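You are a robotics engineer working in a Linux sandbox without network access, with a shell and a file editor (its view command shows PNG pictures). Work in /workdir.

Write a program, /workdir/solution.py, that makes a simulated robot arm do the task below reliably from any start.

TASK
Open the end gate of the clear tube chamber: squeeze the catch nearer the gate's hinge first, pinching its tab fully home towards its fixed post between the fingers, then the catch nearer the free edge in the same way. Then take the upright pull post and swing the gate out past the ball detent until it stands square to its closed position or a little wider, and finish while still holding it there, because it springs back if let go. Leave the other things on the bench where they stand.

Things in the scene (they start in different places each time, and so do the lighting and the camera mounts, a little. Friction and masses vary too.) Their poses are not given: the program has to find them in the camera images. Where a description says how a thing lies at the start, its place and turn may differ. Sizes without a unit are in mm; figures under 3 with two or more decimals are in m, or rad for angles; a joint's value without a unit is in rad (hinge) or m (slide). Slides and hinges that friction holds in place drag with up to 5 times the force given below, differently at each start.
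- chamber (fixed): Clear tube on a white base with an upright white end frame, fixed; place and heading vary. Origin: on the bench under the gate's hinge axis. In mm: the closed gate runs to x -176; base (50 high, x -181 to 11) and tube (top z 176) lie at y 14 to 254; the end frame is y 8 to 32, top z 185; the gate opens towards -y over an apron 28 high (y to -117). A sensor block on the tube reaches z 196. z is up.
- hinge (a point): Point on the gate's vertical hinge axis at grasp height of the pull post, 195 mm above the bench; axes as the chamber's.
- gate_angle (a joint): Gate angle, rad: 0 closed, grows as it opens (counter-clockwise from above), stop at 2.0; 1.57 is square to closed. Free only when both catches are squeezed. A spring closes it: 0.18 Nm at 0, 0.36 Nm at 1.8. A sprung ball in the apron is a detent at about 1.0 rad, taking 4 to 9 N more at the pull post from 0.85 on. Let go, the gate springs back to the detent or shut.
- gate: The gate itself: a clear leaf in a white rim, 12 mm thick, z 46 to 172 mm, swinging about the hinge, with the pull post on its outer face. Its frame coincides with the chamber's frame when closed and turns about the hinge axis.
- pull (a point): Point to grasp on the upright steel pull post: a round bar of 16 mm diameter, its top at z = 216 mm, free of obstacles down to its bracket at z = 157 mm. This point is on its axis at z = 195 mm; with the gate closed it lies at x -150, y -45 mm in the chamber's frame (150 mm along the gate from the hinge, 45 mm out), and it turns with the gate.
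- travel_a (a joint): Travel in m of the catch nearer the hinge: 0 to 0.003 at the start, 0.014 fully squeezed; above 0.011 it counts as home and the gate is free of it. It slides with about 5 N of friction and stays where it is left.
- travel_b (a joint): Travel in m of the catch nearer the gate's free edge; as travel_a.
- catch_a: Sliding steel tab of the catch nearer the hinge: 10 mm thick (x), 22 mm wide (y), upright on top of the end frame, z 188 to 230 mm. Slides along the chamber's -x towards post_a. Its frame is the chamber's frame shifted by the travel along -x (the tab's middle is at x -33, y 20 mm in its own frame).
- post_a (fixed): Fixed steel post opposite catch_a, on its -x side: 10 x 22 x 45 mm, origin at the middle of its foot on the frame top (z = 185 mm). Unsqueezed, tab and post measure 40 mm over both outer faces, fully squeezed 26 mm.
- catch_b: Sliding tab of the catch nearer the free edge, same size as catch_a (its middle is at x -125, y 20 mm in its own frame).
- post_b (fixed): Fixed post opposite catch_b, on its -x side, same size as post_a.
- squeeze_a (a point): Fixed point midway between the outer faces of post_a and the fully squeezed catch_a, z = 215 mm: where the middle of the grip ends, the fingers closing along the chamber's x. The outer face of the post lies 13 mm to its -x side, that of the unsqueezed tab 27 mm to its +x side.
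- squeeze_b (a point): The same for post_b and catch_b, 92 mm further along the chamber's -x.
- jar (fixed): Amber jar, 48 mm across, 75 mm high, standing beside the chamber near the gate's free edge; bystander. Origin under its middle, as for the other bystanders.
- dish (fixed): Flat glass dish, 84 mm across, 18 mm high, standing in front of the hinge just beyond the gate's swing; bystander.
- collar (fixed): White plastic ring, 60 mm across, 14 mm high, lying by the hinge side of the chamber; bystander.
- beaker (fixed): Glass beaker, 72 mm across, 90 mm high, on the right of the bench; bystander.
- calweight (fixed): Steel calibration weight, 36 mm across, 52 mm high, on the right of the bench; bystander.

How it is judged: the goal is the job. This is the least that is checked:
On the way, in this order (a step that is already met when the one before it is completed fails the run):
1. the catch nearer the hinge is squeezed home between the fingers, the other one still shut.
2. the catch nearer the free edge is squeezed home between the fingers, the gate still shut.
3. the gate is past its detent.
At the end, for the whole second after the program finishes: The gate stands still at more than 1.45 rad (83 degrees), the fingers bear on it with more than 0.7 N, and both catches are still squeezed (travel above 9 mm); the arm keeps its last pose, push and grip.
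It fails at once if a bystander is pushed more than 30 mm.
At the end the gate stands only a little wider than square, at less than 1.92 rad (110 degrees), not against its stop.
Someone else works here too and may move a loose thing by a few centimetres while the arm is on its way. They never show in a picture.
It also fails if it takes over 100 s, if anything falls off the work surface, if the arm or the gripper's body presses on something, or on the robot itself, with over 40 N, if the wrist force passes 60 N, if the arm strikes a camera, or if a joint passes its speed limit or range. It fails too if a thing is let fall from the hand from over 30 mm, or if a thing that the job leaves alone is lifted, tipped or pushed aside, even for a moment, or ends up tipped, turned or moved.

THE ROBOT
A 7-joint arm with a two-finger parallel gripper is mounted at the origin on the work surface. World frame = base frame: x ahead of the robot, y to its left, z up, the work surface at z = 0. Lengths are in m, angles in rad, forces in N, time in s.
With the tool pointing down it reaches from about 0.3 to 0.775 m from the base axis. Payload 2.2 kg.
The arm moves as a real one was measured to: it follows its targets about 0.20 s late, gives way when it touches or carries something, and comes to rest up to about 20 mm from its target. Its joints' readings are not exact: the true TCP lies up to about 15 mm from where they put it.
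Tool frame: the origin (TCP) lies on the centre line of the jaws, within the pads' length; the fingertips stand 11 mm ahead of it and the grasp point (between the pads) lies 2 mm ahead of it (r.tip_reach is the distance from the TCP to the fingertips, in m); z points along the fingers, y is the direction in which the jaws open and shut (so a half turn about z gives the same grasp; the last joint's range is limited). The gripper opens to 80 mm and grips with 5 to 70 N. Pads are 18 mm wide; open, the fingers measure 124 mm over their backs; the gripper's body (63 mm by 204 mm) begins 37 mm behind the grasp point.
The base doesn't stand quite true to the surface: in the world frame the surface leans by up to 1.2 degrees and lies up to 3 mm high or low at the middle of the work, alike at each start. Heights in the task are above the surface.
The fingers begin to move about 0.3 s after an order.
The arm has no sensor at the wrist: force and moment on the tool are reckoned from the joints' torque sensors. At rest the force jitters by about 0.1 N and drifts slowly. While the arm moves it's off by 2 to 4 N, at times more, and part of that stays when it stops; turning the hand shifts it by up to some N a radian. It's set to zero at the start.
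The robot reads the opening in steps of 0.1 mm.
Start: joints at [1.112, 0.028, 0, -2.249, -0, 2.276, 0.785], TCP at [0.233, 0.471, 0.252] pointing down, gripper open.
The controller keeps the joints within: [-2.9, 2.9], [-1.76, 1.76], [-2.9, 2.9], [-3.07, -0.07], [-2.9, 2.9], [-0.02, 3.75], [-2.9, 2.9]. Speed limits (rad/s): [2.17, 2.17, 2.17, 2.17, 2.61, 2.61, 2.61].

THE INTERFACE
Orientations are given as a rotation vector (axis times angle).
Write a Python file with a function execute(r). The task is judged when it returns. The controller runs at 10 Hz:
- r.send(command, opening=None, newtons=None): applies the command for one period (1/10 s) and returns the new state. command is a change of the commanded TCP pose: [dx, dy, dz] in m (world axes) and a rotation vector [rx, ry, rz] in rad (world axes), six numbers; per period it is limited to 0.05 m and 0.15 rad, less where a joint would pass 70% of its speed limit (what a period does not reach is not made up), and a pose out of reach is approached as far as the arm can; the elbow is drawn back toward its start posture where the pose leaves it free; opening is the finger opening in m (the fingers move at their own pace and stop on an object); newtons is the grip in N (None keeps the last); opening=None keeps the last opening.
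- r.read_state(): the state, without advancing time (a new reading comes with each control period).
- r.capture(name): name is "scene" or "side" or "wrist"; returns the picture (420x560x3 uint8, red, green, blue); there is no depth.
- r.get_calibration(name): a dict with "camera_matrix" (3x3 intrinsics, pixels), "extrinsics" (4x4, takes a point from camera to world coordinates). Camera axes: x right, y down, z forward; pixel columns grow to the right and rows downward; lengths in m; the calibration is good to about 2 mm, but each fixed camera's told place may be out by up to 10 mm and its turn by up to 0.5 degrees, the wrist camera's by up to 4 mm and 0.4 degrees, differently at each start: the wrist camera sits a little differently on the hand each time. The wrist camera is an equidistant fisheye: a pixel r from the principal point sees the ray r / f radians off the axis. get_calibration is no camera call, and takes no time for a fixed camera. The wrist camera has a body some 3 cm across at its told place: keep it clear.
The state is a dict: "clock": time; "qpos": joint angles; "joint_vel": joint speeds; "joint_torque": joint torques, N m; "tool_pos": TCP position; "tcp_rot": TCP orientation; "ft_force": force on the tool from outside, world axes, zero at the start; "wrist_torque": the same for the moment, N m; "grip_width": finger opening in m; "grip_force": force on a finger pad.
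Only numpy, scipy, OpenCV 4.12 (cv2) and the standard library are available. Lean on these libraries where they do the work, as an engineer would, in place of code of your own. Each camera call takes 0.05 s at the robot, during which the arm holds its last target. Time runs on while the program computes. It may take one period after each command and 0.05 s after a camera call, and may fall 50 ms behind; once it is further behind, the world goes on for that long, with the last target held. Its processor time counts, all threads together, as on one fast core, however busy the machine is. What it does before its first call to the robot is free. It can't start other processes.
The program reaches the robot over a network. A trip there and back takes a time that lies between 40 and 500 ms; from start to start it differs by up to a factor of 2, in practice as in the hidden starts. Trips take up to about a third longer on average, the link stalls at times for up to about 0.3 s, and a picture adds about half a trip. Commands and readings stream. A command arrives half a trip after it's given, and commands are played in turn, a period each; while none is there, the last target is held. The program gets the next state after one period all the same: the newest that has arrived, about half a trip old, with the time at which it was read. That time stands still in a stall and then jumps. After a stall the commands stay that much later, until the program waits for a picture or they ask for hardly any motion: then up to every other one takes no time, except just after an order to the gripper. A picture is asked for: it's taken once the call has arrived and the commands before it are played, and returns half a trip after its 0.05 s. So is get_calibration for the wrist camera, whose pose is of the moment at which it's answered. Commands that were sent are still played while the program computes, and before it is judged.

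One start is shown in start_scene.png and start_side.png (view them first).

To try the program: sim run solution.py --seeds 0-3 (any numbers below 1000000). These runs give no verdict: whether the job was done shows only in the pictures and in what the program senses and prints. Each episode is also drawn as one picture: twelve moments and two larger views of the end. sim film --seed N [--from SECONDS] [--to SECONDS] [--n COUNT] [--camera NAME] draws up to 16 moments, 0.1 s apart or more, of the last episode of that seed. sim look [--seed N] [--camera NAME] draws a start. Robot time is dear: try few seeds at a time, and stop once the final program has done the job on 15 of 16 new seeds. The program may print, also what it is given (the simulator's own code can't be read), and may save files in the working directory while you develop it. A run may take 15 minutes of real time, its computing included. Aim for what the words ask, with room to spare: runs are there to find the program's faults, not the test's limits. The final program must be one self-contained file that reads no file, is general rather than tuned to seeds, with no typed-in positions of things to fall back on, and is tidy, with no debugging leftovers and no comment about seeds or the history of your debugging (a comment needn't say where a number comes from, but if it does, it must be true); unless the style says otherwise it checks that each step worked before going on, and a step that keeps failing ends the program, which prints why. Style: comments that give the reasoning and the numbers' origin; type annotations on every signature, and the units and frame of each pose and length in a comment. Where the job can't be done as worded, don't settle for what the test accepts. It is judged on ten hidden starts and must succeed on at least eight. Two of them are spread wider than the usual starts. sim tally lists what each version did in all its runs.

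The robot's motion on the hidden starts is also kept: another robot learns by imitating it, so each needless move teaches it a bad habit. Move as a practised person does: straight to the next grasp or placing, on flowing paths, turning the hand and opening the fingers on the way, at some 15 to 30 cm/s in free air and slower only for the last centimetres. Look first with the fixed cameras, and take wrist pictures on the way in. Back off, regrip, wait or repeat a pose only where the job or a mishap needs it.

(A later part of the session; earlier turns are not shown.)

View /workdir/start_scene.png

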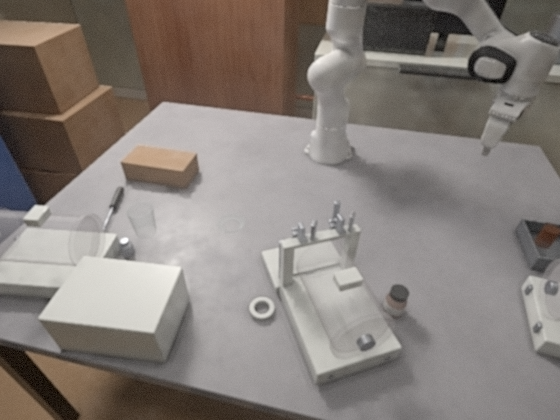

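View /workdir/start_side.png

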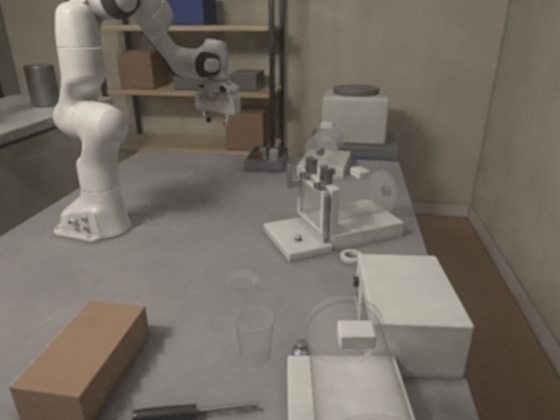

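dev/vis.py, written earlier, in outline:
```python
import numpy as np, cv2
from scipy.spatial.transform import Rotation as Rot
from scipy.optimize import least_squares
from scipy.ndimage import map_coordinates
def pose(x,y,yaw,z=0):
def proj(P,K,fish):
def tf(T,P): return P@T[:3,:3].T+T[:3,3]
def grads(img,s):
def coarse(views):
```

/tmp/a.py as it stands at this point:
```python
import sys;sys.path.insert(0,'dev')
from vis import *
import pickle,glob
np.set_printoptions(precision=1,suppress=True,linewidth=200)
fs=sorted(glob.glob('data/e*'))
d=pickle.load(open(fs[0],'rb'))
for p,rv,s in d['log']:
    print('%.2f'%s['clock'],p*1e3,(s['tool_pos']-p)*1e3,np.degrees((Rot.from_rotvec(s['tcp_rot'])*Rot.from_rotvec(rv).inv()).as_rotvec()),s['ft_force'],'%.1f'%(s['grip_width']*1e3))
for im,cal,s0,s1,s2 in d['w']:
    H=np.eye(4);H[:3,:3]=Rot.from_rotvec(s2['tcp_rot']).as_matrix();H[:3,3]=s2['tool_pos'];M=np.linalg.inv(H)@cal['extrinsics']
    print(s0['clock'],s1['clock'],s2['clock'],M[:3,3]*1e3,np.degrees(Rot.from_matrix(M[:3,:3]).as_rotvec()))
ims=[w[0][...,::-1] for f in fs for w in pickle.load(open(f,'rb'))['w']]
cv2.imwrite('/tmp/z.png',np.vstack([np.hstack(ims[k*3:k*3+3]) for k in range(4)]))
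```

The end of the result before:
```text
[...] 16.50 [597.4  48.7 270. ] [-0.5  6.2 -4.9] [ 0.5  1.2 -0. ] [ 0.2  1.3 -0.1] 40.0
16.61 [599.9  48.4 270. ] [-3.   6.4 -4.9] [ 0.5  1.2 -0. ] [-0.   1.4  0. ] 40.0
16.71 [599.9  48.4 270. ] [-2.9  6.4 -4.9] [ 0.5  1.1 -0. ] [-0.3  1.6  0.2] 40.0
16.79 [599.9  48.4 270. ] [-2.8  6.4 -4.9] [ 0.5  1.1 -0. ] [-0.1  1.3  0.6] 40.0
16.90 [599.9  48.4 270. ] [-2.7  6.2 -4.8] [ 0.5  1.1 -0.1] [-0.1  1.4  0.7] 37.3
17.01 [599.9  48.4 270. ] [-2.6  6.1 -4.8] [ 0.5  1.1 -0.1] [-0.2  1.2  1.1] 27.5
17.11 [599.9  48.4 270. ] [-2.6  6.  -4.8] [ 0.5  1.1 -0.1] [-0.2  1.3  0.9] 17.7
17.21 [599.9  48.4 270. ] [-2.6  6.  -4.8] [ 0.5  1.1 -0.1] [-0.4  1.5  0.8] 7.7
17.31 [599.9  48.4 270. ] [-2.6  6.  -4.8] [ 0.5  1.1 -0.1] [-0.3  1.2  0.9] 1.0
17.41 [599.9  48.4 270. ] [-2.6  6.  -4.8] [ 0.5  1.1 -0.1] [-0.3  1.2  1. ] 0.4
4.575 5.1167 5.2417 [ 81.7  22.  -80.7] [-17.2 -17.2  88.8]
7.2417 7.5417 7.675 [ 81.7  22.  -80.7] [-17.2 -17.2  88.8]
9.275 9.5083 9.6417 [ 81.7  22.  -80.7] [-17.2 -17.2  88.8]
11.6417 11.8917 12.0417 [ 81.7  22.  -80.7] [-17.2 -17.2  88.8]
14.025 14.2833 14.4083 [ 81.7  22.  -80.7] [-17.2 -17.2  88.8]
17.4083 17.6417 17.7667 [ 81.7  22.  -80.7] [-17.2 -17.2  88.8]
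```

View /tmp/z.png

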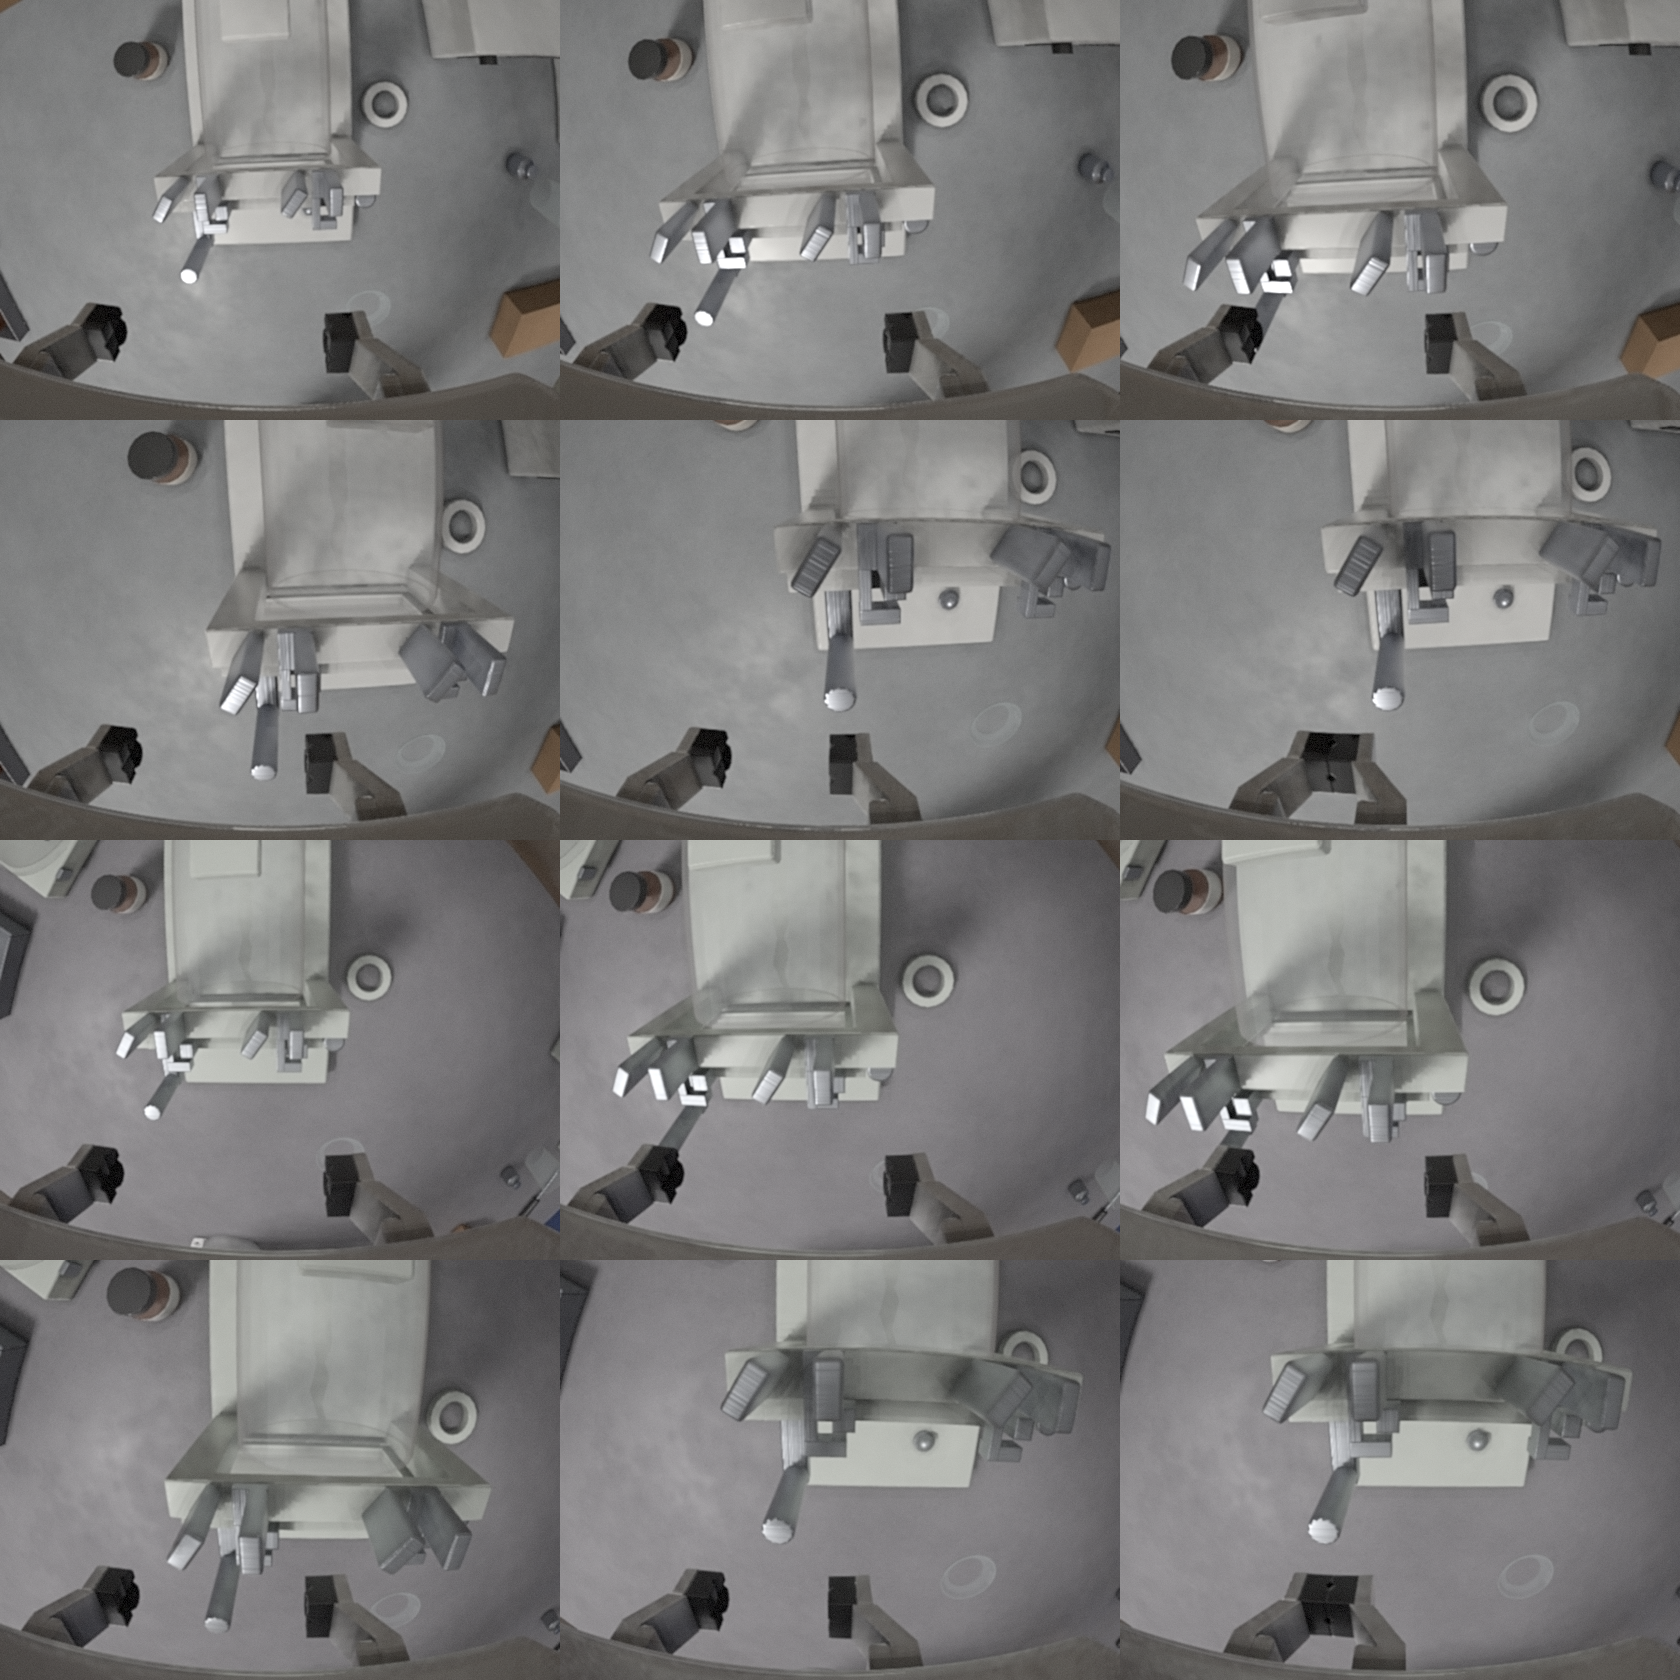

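```bash
cd /workdir; cat > dev/trk.py <<'E'
from vis import *
def samples(box,eye,step=4.):
    """visible edge samples in mm"""
    P=[];D=[];I=[]
    for name,b in box.items():
        b=np.array(b,float).reshape(3,2)
        for ax in range(3):
            o=[k for k in range(3) if k!=ax]
            for i in(0,1):
                for j in(0,1):
                    f1=(eye[o[0]]-b[o[0],i])*(2*i-1)>0;f2=(eye[o[1]]-b[o[1],j])*(2*j-1)>0
                    if not(f1 or f2):continue
                    n=max(2,int((b[ax,1]-b[ax,0])/step));p=np.zeros((n,3))
                    p[:,ax]=b[ax,0]+(b[ax,1]-b[ax,0])*(np.arange(n)+.5)/n;p[:,o[0]]=b[o[0],i];p[:,o[1]]=b[o[1],j]
                    P.append(p);D.append(np.tile(np.eye(3)[ax],(n,1)));I+=[(name,2*o[0]+i,2*o[1]+j)]*n
    c=np.array([-150,-45.]);a=np.linspace(0,2*np.pi,16,endpoint=False)
    P.append(np.c_[c[0]+8*np.cos(a),c[1]+8*np.sin(a),a*0+216]);D.append(np.c_[-np.sin(a),np.cos(a),a*0]);I+=[('pull',0,0)]*16
    v=eye[:2]-c;v/=np.linalg.norm(v)
    for s in(-1,1):
        z=np.arange(165,214,step);P.append(np.c_[z*0+c[0]-s*8*v[1],z*0+c[1]+s*8*v[0],z]);D.append(np.tile([0,0,1.],(len(z),1)));I+=[('pull',1,1)]*len(z)
    P=np.vstack(P);D=np.vstack(D)
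    B=np.array(list(box.values()),float).reshape(-1,3,2);d=(eye-P)[:,None,:]+1e-9
    t1=(B[:,:,0]+.2-P[:,None])/d;t2=(B[:,:,1]-.2-P[:,None])/d
    tn=np.minimum(t1,t2).max(2);tx=np.maximum(t1,t2).min(2)
    ok=~((tn<tx)&(tx>0)).any(1)
    return P[ok]/1000,D[ok],[i for i,o in zip(I,ok) if o]
def step(T,x):
    S=np.eye(4);S[:3,:3]=Rot.from_rotvec(x[3:]).as_matrix();c=np.array([-.085,.02,.2]);S[:3,3]=x[:3]+c-S[:3,:3]@c;return T@S
def match(g,M,K,fish,P,D,rng):
    uv=proj(tf(M,P),K,fish);t=proj(tf(M,P+D*1e-4),K,fish)-uv;t/=np.linalg.norm(t,axis=1)[:,None];n=t[:,::-1]*[-1,1]
    s=np.arange(-rng-1,rng+1.1,.5)
    q=(uv[:,None,None]+s[None,:,None,None]*n[:,None,None]+np.array([-1.5,0,1.5])[None,None,:,None]*t[:,None,None]).astype(np.float32)
    v=cv2.remap(g,q.reshape(len(P),-1,2),None,cv2.INTER_LINEAR,borderMode=cv2.BORDER_REPLICATE).reshape(len(P),-1,3).mean(2)
    e=np.abs(v[:,2:]-v[:,:-2]);s=s[1:-1]
    pk=(e[:,1:-1]>=e[:,2:])&(e[:,1:-1]>e[:,:-2])&(e[:,1:-1]>.015)
    sc=np.where(pk,np.minimum(e[:,1:-1],.08)*np.exp(-.5*(s[1:-1]/(rng*.6))**2),0);k=sc.argmax(1)+1;i=np.arange(len(P))
    a,b,c=e[i,k-1],e[i,k],e[i,k+1];off=s[k]+.25*np.clip((a-c)/(a-2*b+c-1e-9),-1,1)
    ok=(sc.max(1)>0)&(uv[:,0]>3)&(uv[:,0]<556)&(uv[:,1]>3)&(uv[:,1]<(370 if fish else 416))
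    return uv,n,off,ok
def fit(img,cal,T,fish,box,rngs=(16,12,10,8,6,4,3,3,2)):
    g=grads(img,.8);K=cal['camera_matrix'];Ci=np.linalg.inv(cal['extrinsics']);x=np.zeros(6)
    W=1/np.array([.015]*3+[.02,.02,.04])
    for rng in rngs:
        M=Ci@step(T,x);P,D,I=samples(box,np.linalg.inv(M)[:3,3]*1000)
        uv,n,off,ok=match(g,M,K,fish,P,D,rng)
        J=np.stack([((proj(tf(Ci@step(T,x+e*1e-5),P),K,fish)-uv)*n).sum(1)/1e-5 for e in np.eye(6)],1)
        dx=np.zeros(6)
        for _ in range(5):
            w=ok/(1+((off-J@dx)/(rng*.25))**2)/(rng*.7)**2
            dx=np.linalg.solve((J.T*w)@J+np.diag(W**2),(J.T*w)@off-W**2*x)
        x+=dx
    return step(T,x),x,(P,I,uv,n,off,ok)
def show(img,res,sc=3):
    P,I,uv,n,off,ok=res
    im=cv2.resize(img[...,::-1],None,fx=sc,fy=sc,interpolation=cv2.INTER_CUBIC)
    for p,o,k in zip(uv,off,ok):
        cv2.circle(im,tuple(np.rint((p+.5)*sc-.5).astype(int).tolist()),1,(0,255,0) if k and abs(o)<1 else (0,0,255),-1)
    return im
E
cat > /tmp/a.py <<'E'
import sys;sys.path.insert(0,'dev')
from trk import *
import pickle,glob
np.set_printoptions(precision=1,suppress=True,linewidth=200)
ims=[]
for f in sorted(glob.glob('data/e*')):
    d=pickle.load(open(f,'rb'));T=d['T']
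    for k,w in enumerate(d['w']):
        T,x,res=fit(w[0],w[1],T,1,BOX);print(k,T[:3,3]*1e3,tf(T,np.array([-.055,.02,.215]))*1e3,Rot.from_matrix(T[:3,:3]).as_euler('xyz',True),(res[5]&(abs(res[4])<1)).mean()*100)
        ims.append(show(w[0],res))
cv2.imwrite('/tmp/z.png',np.vstack([np.hstack([ims[0][:900,300:1300],ims[2][100:1000,200:1200]]),np.hstack([ims[12][:900,300:1300],ims[16][100:1000,500:1500]])]))
E
python3 /tmp/a.py
```

View /tmp/z.png

```text
0 [633.9 -98.2   0.4] [652.2 -47.1 216.5] [  1.3   0.8 -93.6] 29.830148619957537
1 [ 636.2 -103.9    7.3] [652.4 -47.5 222.3] [  1.7  -0.5 -92.7] 29.13472070098576
2 [ 635.2 -114.1   13.2] [652.9 -50.  225.9] [  1.5  -2.7 -93.1] 28.38137472283814
3 [ 633.3 -115.5    2.7] [650.2 -52.8 215.8] [  1.4  -2.2 -91.9] 26.652221018418203
4 [ 634.  -113.4    1.6] [652.2 -56.3 216.2] [  1.1  -0.7 -92.2] 37.167070217917676
5 [ 633.8 -112.8    0.6] [652.  -59.6 216.2] [  1.1   0.3 -92.5] 42.59708737864077
0 [589.3 175.7   4.7] [572.  231.2 219.8] [  1.3  -0.3 -57.6] 47.60892667375133
1 [587.4 175.2   3.8] [568.9 232.3 218.4] [  1.3  -0.8 -57.5] 43.369565217391305
2 [586.9 175.6   4.3] [568.3 232.9 218.8] [  1.3  -0.9 -57.4] 38.54625550660793
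3 [589.  175.8   5.7] [569.5 232.6 220.2] [  1.5  -0.9 -57.2] 30.04338394793926
4 [588.7 179.8   6.8] [572.  234.5 222.2] [  1.2  -0.  -57.3] 43.88235294117647
5 [588.8 179.4   7.1] [571.6 234.7 222.2] [  1.2  -0.2 -57.3] 43.75
0 [655.7  74.2  -1.5] [660.6 134.5 212.9] [ -0.4  -0.4 -73.8] 27.42796157950907
1 [652.9  69.4  -5.5] [660.7 132.9 207.9] [ -1.3  -1.1 -74.2] 28.78464818763326
2 [653.3  70.   -3.8] [659.4 133.2 209.8] [ -0.8  -1.1 -74.2] 24.53038674033149
3 [651.7  68.8   4.3] [655.5 126.6 219.5] [  1.4  -0.3 -78.8] 40.863787375415285
4 [652.4  68.9   4.8] [656.1 126.9 220. ] [  1.2  -0.3 -78.4] 44.349939246658565
5 [652.4  68.9   4.9] [655.9 127.4 219.9] [  1.3  -0.4 -78.4] 46.54545454545455
```

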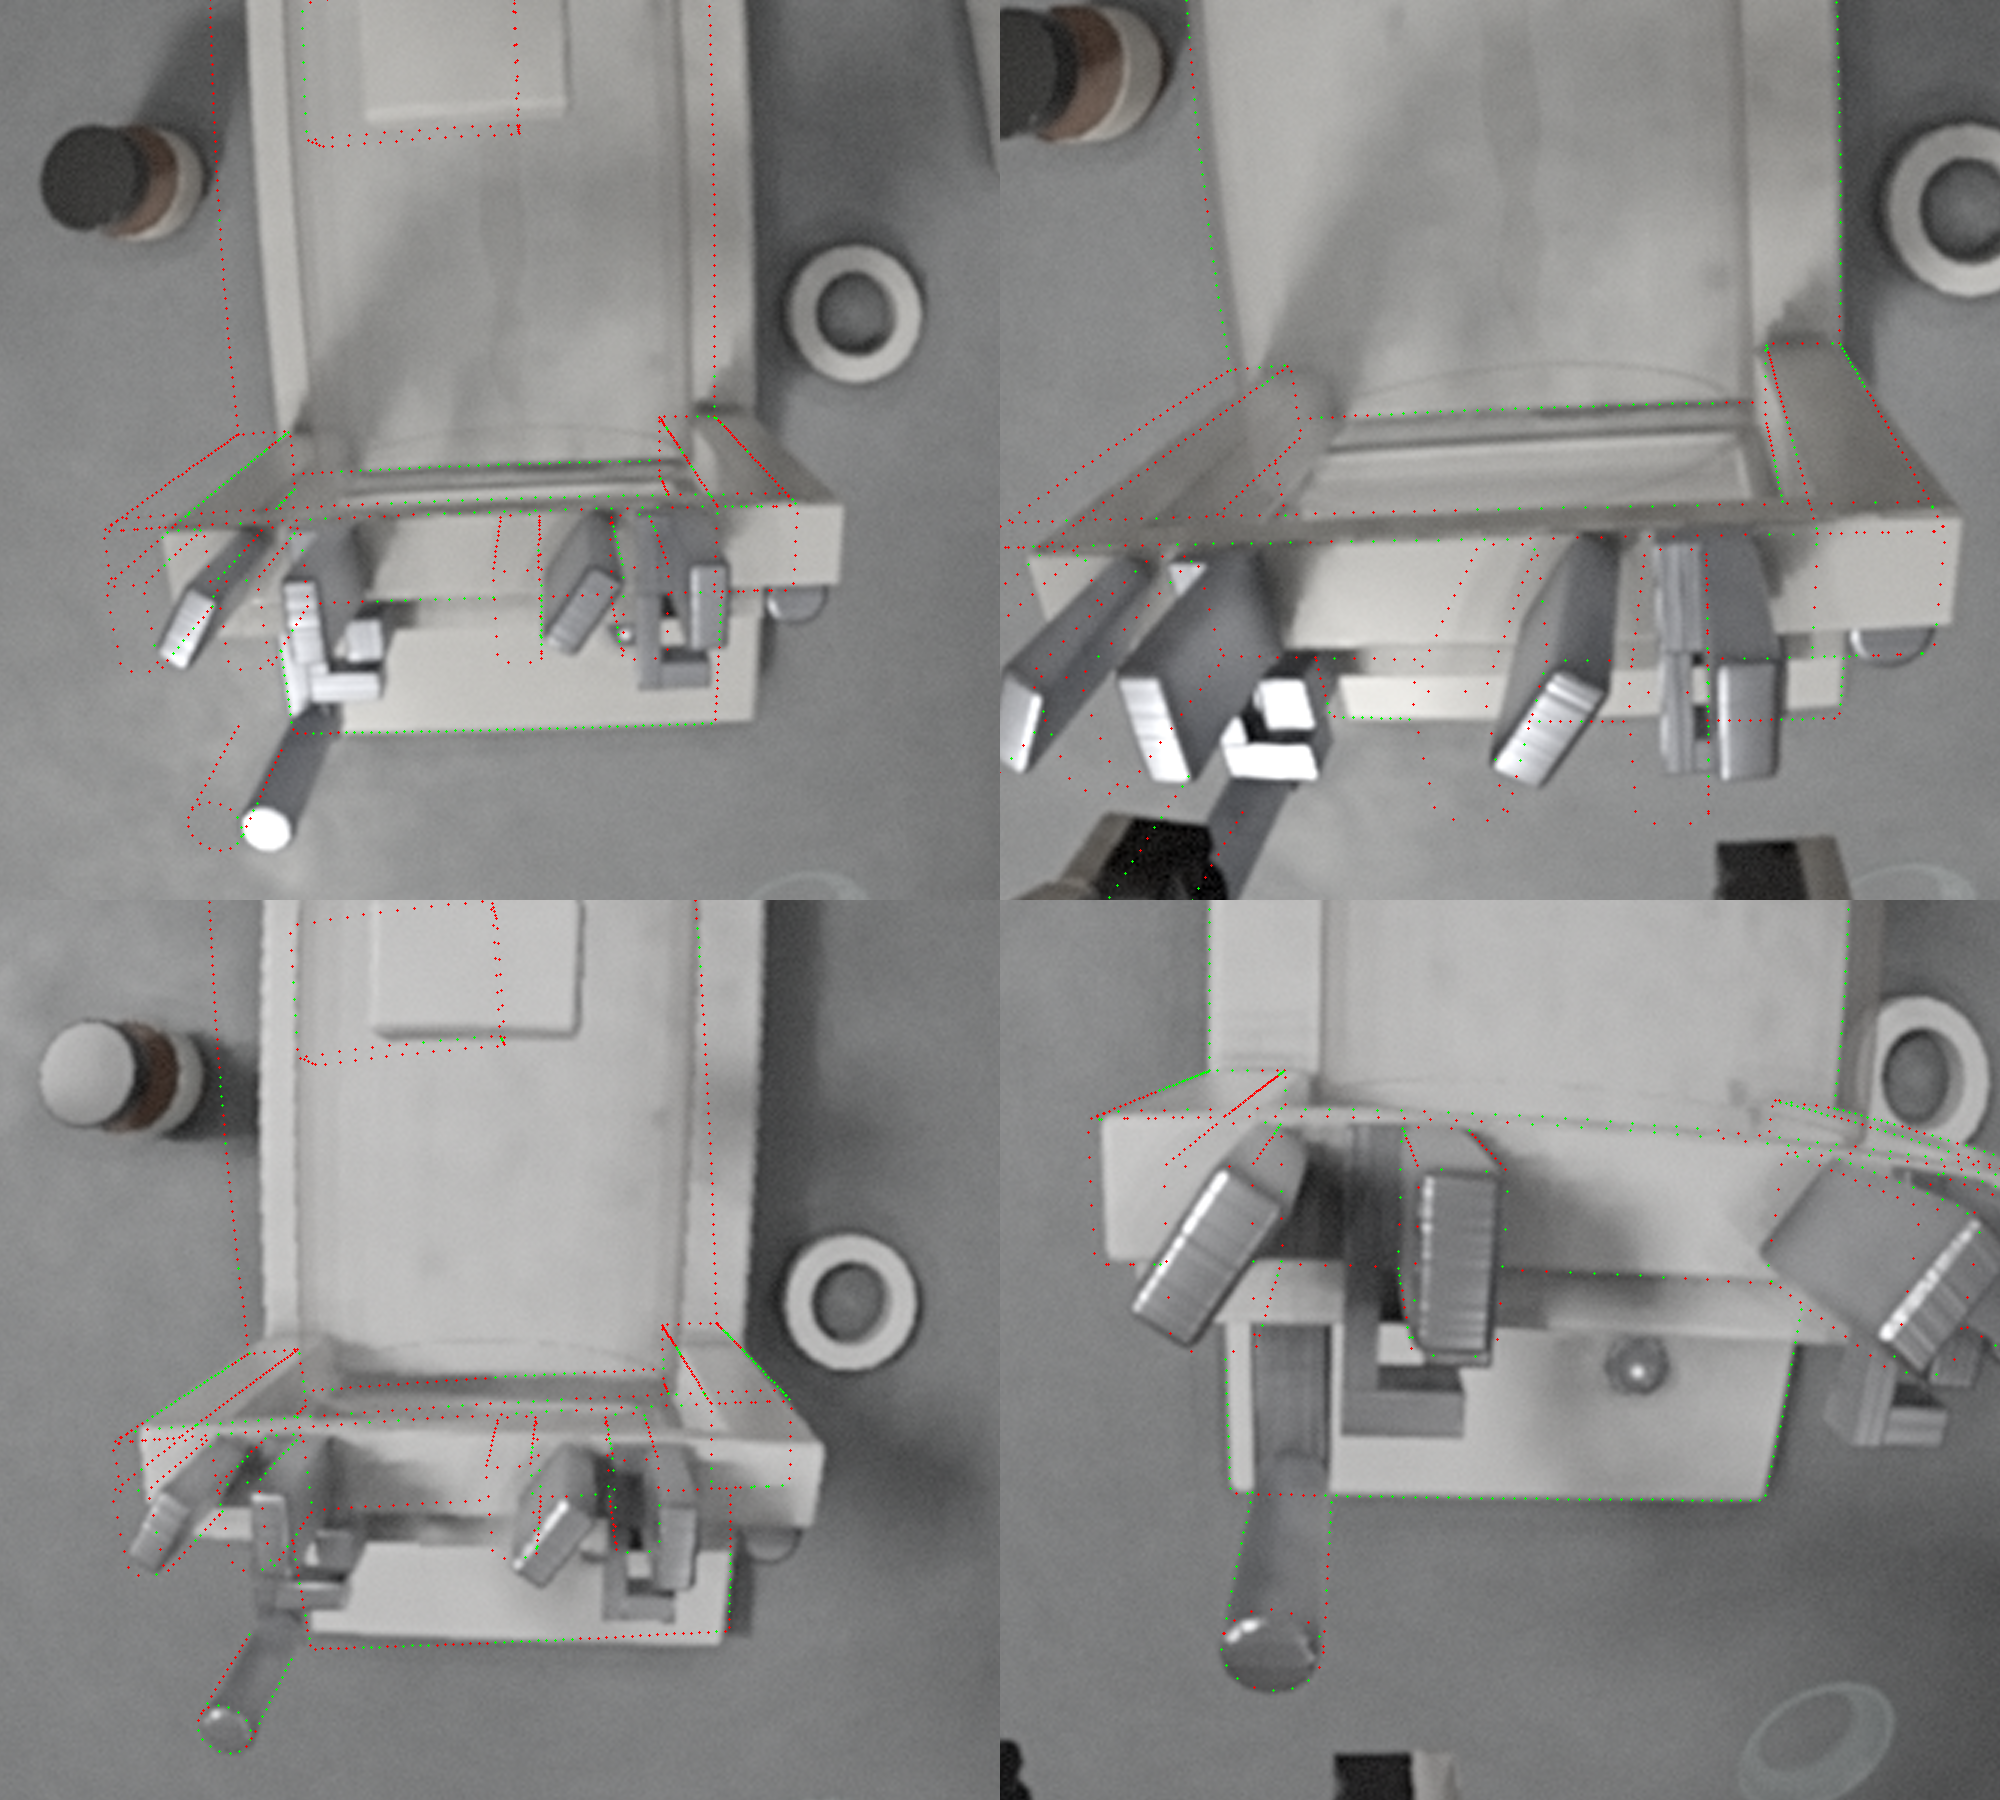

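```bash
cd /workdir; cat >> dev/trk.py <<'E'
def search(img,cal,T,fish,box,span=(.025,.025,.015,.07),st=(.0025,.0025,.005,.023),sp=7):
    g=grads(img,1.2);gy,gx=np.gradient(g);nn=np.hypot(gx,gy)+.012
    A=np.arange(8)*np.pi/8
    E=np.stack([cv2.GaussianBlur(np.abs(gx*np.float32(np.cos(a))+gy*np.float32(np.sin(a)))/nn-np.abs(gy*np.float32(np.cos(a))-gx*np.float32(np.sin(a)))/nn,(0,0),1.2) for a in A])
    E[:,0]=E[:,-1]=E[:,:,0]=E[:,:,-1]=0
    K=cal['camera_matrix'];Ci=np.linalg.inv(cal['extrinsics']);M=Ci@T
    P,D,I=samples(box,np.linalg.inv(M)[:3,3]*1000,sp)
    uv=proj(tf(M,P),K,fish);t=proj(tf(M,P+D*1e-4),K,fish)-uv
    b=np.rint((np.arctan2(t[:,1],t[:,0])+np.pi/2)/(np.pi/8)).astype(int)%8
    J=np.stack([(proj(tf(Ci@step(T,e*1e-5),P),K,fish)-uv)/1e-5 for e in np.eye(6)[[0,1,2,5]]]).astype(np.float32)
    X=np.stack(np.meshgrid(*[np.arange(-round(a/s),round(a/s)+1)*s for a,s in zip(span,st)]),-1).reshape(-1,4).astype(np.float32)
    u=np.clip(X@J[...,0]+uv[:,0]+.5,0,559).astype(int);v=np.clip(X@J[...,1]+uv[:,1]+.5,0,419).astype(int)
    sc=E[b,v,u].mean(1);x=X[sc.argmax()]
    return step(T,np.r_[x[:3],0,0,x[3]]),sc.max()
E
cat > /tmp/a.py <<'E'
import sys;sys.path.insert(0,'dev')
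from trk import *
import pickle,glob
np.set_printoptions(precision=1,suppress=True,linewidth=200)
ims=[];out=[]
for f in sorted(glob.glob('data/e*')):
    d=pickle.load(open(f,'rb'));T=d['T']
    for k,w in enumerate(d['w']):
        T,s=search(w[0],w[1],d['T'],1,BOX)
        T,x,res=fit(w[0],w[1],T,1,BOX,(6,4,4,3,3,2));print(k,'%.2f'%s,T[:3,3]*1e3,tf(T,np.array([-.055,.02,.215]))*1e3,Rot.from_matrix(T[:3,:3]).as_euler('xyz',True),(res[5]&(abs(res[4])<1)).mean()*100)
        ims.append(show(w[0],res));out.append((w[0],w[1],T))
pickle.dump(out,open('/tmp/views.pkl','wb'))
cv2.imwrite('/tmp/z.png',np.vstack([np.hstack([ims[0][:900,300:1300],ims[2][100:1000,200:1200]]),np.hstack([ims[12][:900,300:1300],ims[10][100:1000,400:1400]])]))
E
python3 /tmp/a.py
```

View /tmp/z.png

```text
0 0.30 [ 632.4 -116.7   -1.7] [650.5 -60.1 213. ] [  1.2  -0.6 -92.5] 47.310647639956095
1 0.27 [ 631.7 -116.6   -0. ] [649.1 -58.5 214.4] [  1.3  -1.  -92.3] 39.91228070175439
2 0.24 [ 630.3 -115.2   -1.4] [647.9 -59.9 213.7] [  1.3  -0.3 -92.6] 42.7801724137931
3 0.26 [ 630.4 -112.8    0.1] [649.9 -60.3 215.7] [  0.8   0.4 -92.8] 40.691192865105904
4 0.24 [ 633.9 -112.6    1. ] [652.  -59.4 216.6] [  1.1   0.3 -92.5] 38.86883273164862
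5 0.22 [ 633.9 -112.7    0.8] [652.1 -59.6 216.5] [  1.1   0.3 -92.5] 42.83980582524271
0 0.29 [588.9 175.3   3.5] [571.  232.3 218.1] [  1.2  -0.7 -57.3] 47.71033013844516
1 0.27 [587.3 175.2   3.6] [568.9 232.3 218.2] [  1.3  -0.8 -57.5] 43.52557127312296
2 0.24 [586.7 175.7   4.1] [568.3 232.7 218.7] [  1.3  -0.8 -57.4] 37.88546255506608
3 0.29 [585.2 173.5   5.5] [569.6 232.2 219.9] [  0.4  -0.8 -57.6] 33.83783783783784
4 0.28 [588.8 179.8   7. ] [571.7 235.  222.2] [  1.2  -0.2 -57.2] 42.23529411764706
5 0.28 [588.2 179.2   5.1] [571.2 235.4 220.1] [  1.   -0.4 -57. ] 38.70588235294118
0 0.32 [652.3  65.3   1.5] [656.  125.2 216. ] [  1.2  -0.8 -78.6] 46.381578947368425
1 0.28 [650.3  65.6   1. ] [654.5 125.7 215.5] [  1.1  -0.8 -78.7] 41.648822269807276
2 0.24 [650.9  65.8   2.6] [654.4 126.8 216.9] [  1.1  -1.1 -78.4] 41.40197152245345
3 0.26 [651.3  69.3   3.7] [655.8 125.3 219.4] [  1.3   0.2 -79. ] 38.73473917869034
4 0.25 [652.3  68.9   4.8] [656.1 127.  219.8] [  1.2  -0.3 -78.4] 45.20048602673147
5 0.24 [652.3  68.9   4.9] [655.9 127.5 219.9] [  1.3  -0.4 -78.4] 46.54545454545455
```

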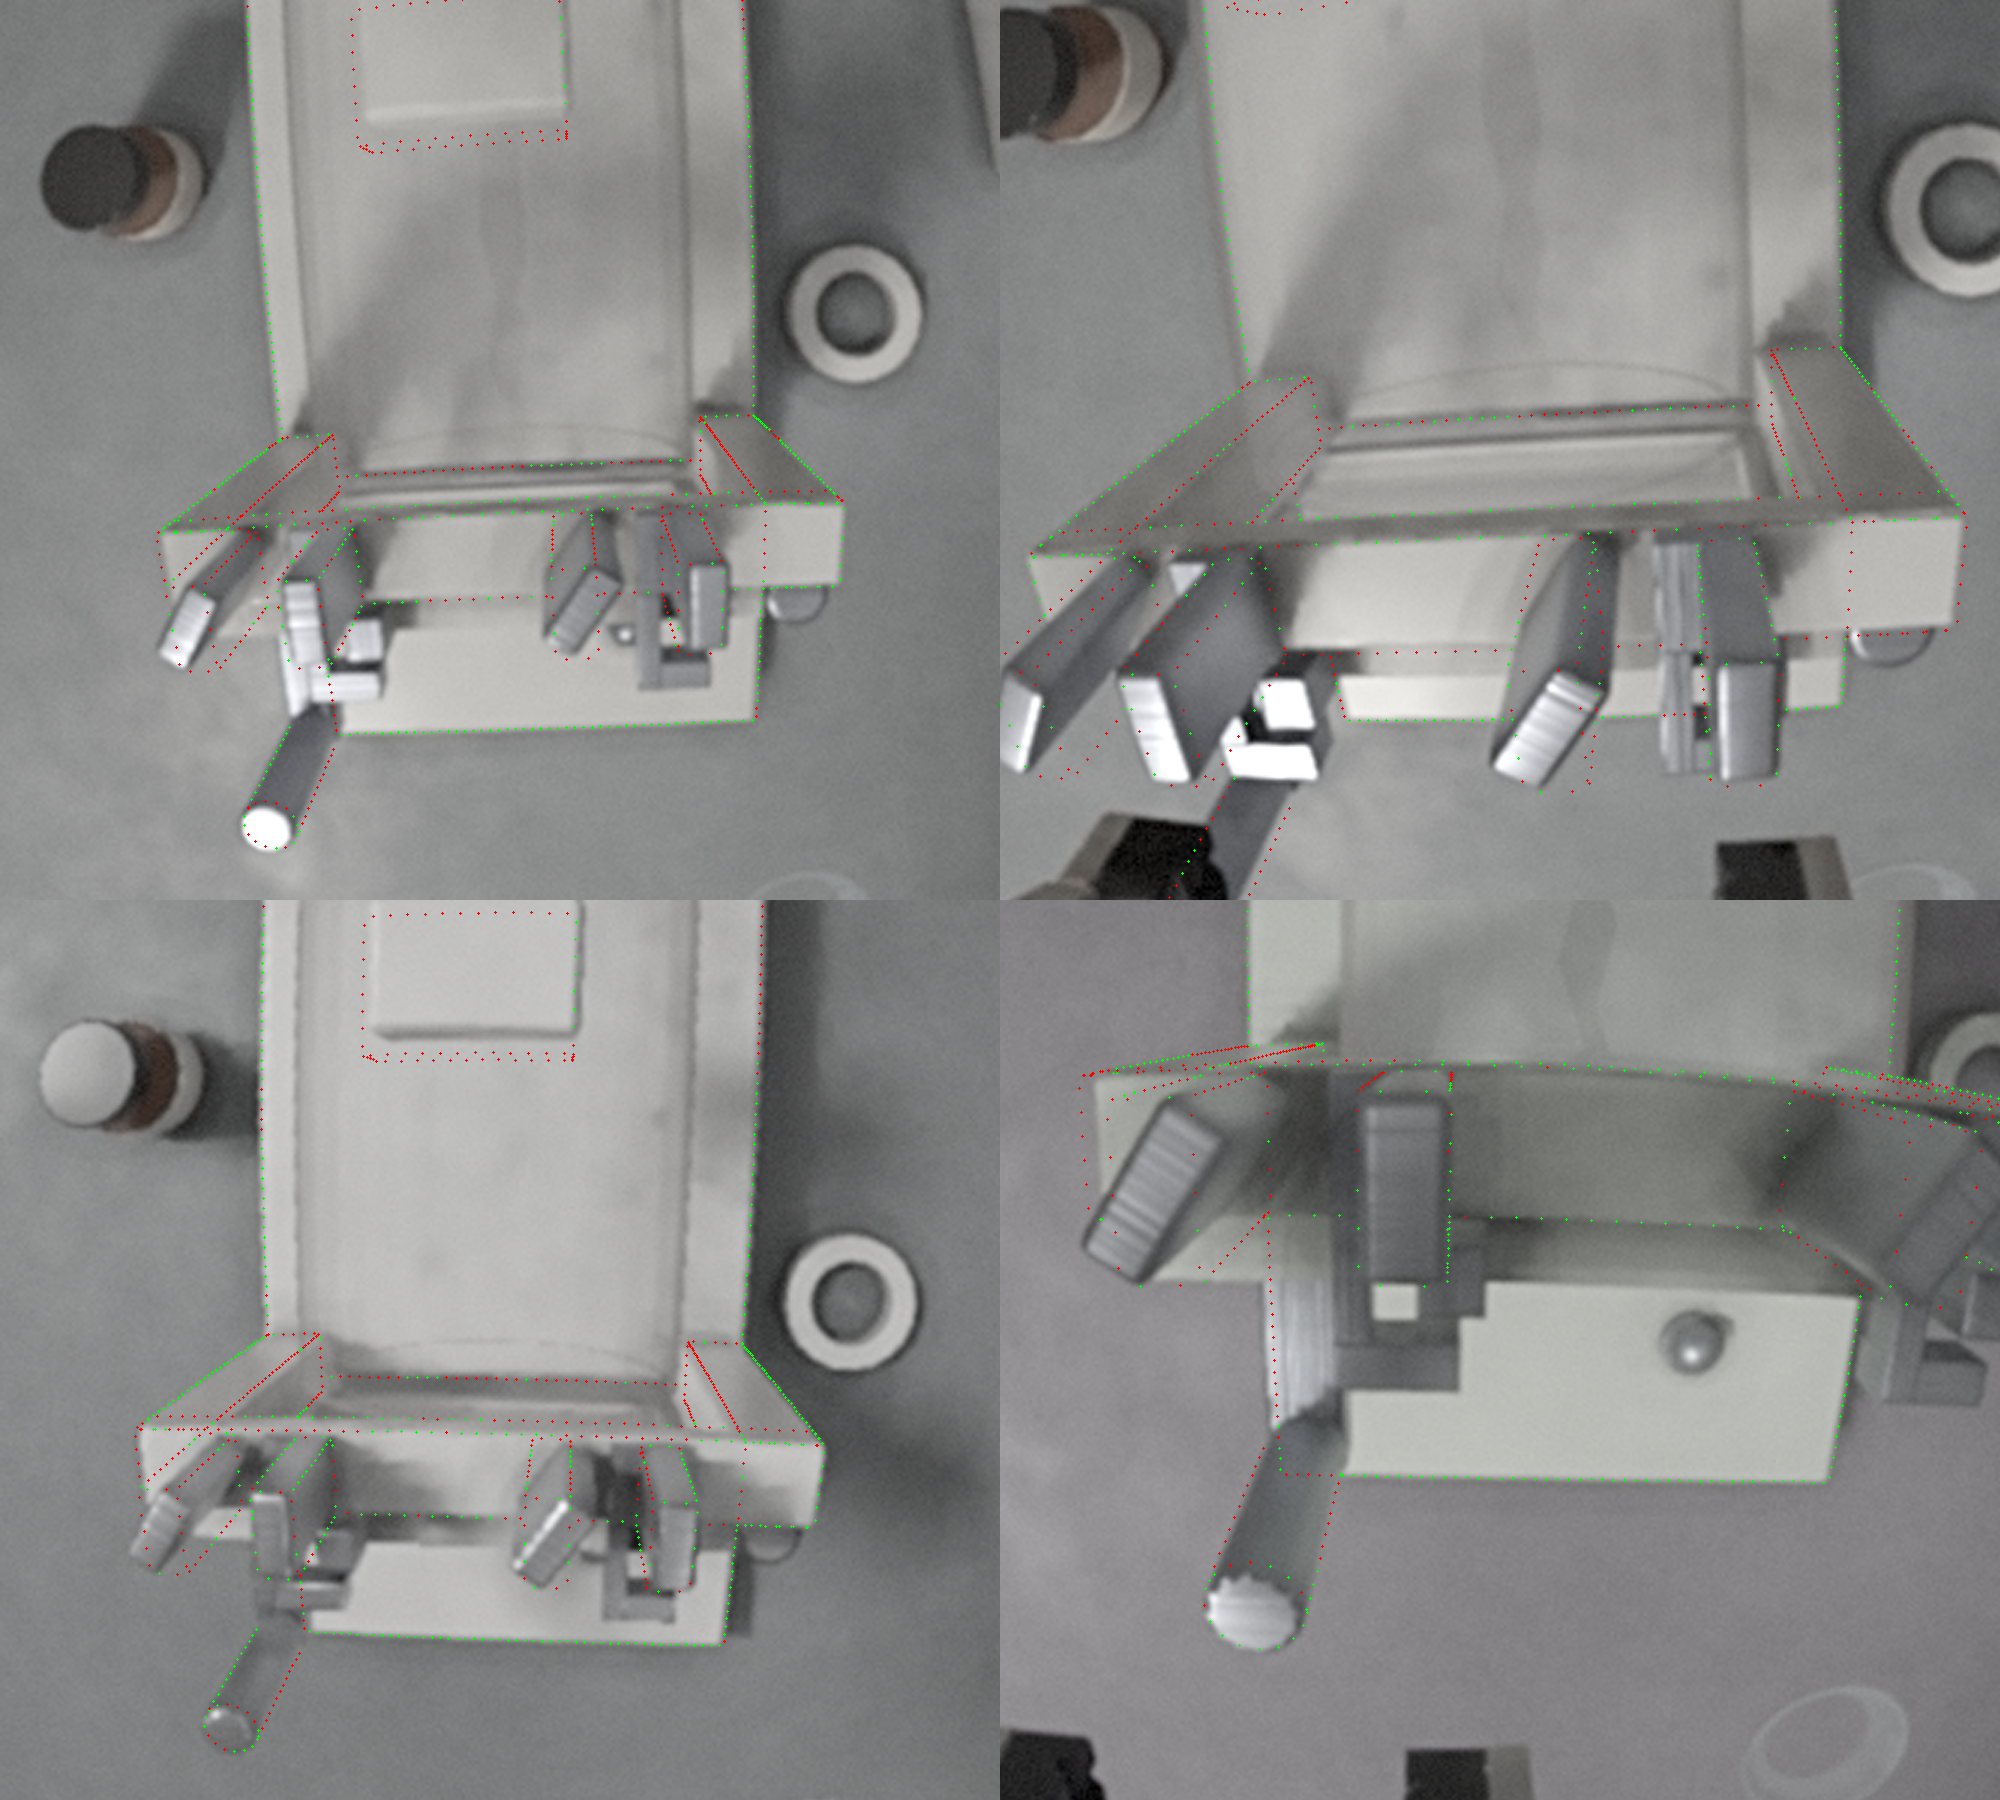

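```bash
cd /workdir; cat > /tmp/b.py <<'E'
import sys;sys.path.insert(0,'dev')
from trk import *
import pickle
V=pickle.load(open('/tmp/views.pkl','rb'))
def rect(z,y0,y1,idx):
    s=.25;xs=np.arange(-200,40,s);ys=np.arange(y1,y0,-s);X,Y=np.meshgrid(xs,ys);acc=0
    for i in idx:
        img,cal,T=V[i]
        uv=proj(tf(np.linalg.inv(cal['extrinsics'])@T,np.dstack([X,Y,X*0+z])/1e3),cal['camera_matrix'],1).astype(np.float32)
        acc=acc+cv2.remap(img,uv,None,cv2.INTER_CUBIC).astype(float)
    im=np.clip((acc/len(idx)-60)*1.6,0,255).astype(np.uint8)[...,::-1].copy()
    for x in range(-200,40,10):
        for y in range(y0,y1,10): cv2.circle(im,(int((x+200)/s),int((y1-y)/s)),1,(0,0,255),-1)
        if x%20==0:cv2.putText(im,str(x),(int((x+200)/s),12),0,.4,(0,255,255))
    for y in range(y0,y1,10):cv2.putText(im,str(y),(0,int((y1-y)/s)),0,.4,(0,255,255))
    return im
A=np.vstack([rect(230,-10,50,range(18)),rect(230,-10,50,[16]),rect(185,-40,50,range(18)),rect(216,-70,-20,range(18))])
B=np.vstack([rect(28,-130,-20,[0,4,5,6,10,12,16]),rect(196,120,190,[0,6,12]),rect(195,-40,40,[16,10,4])])
cv2.imwrite('/tmp/z.png',np.hstack([A,B]))
E
python3 /tmp/b.py
```

View /tmp/z.png

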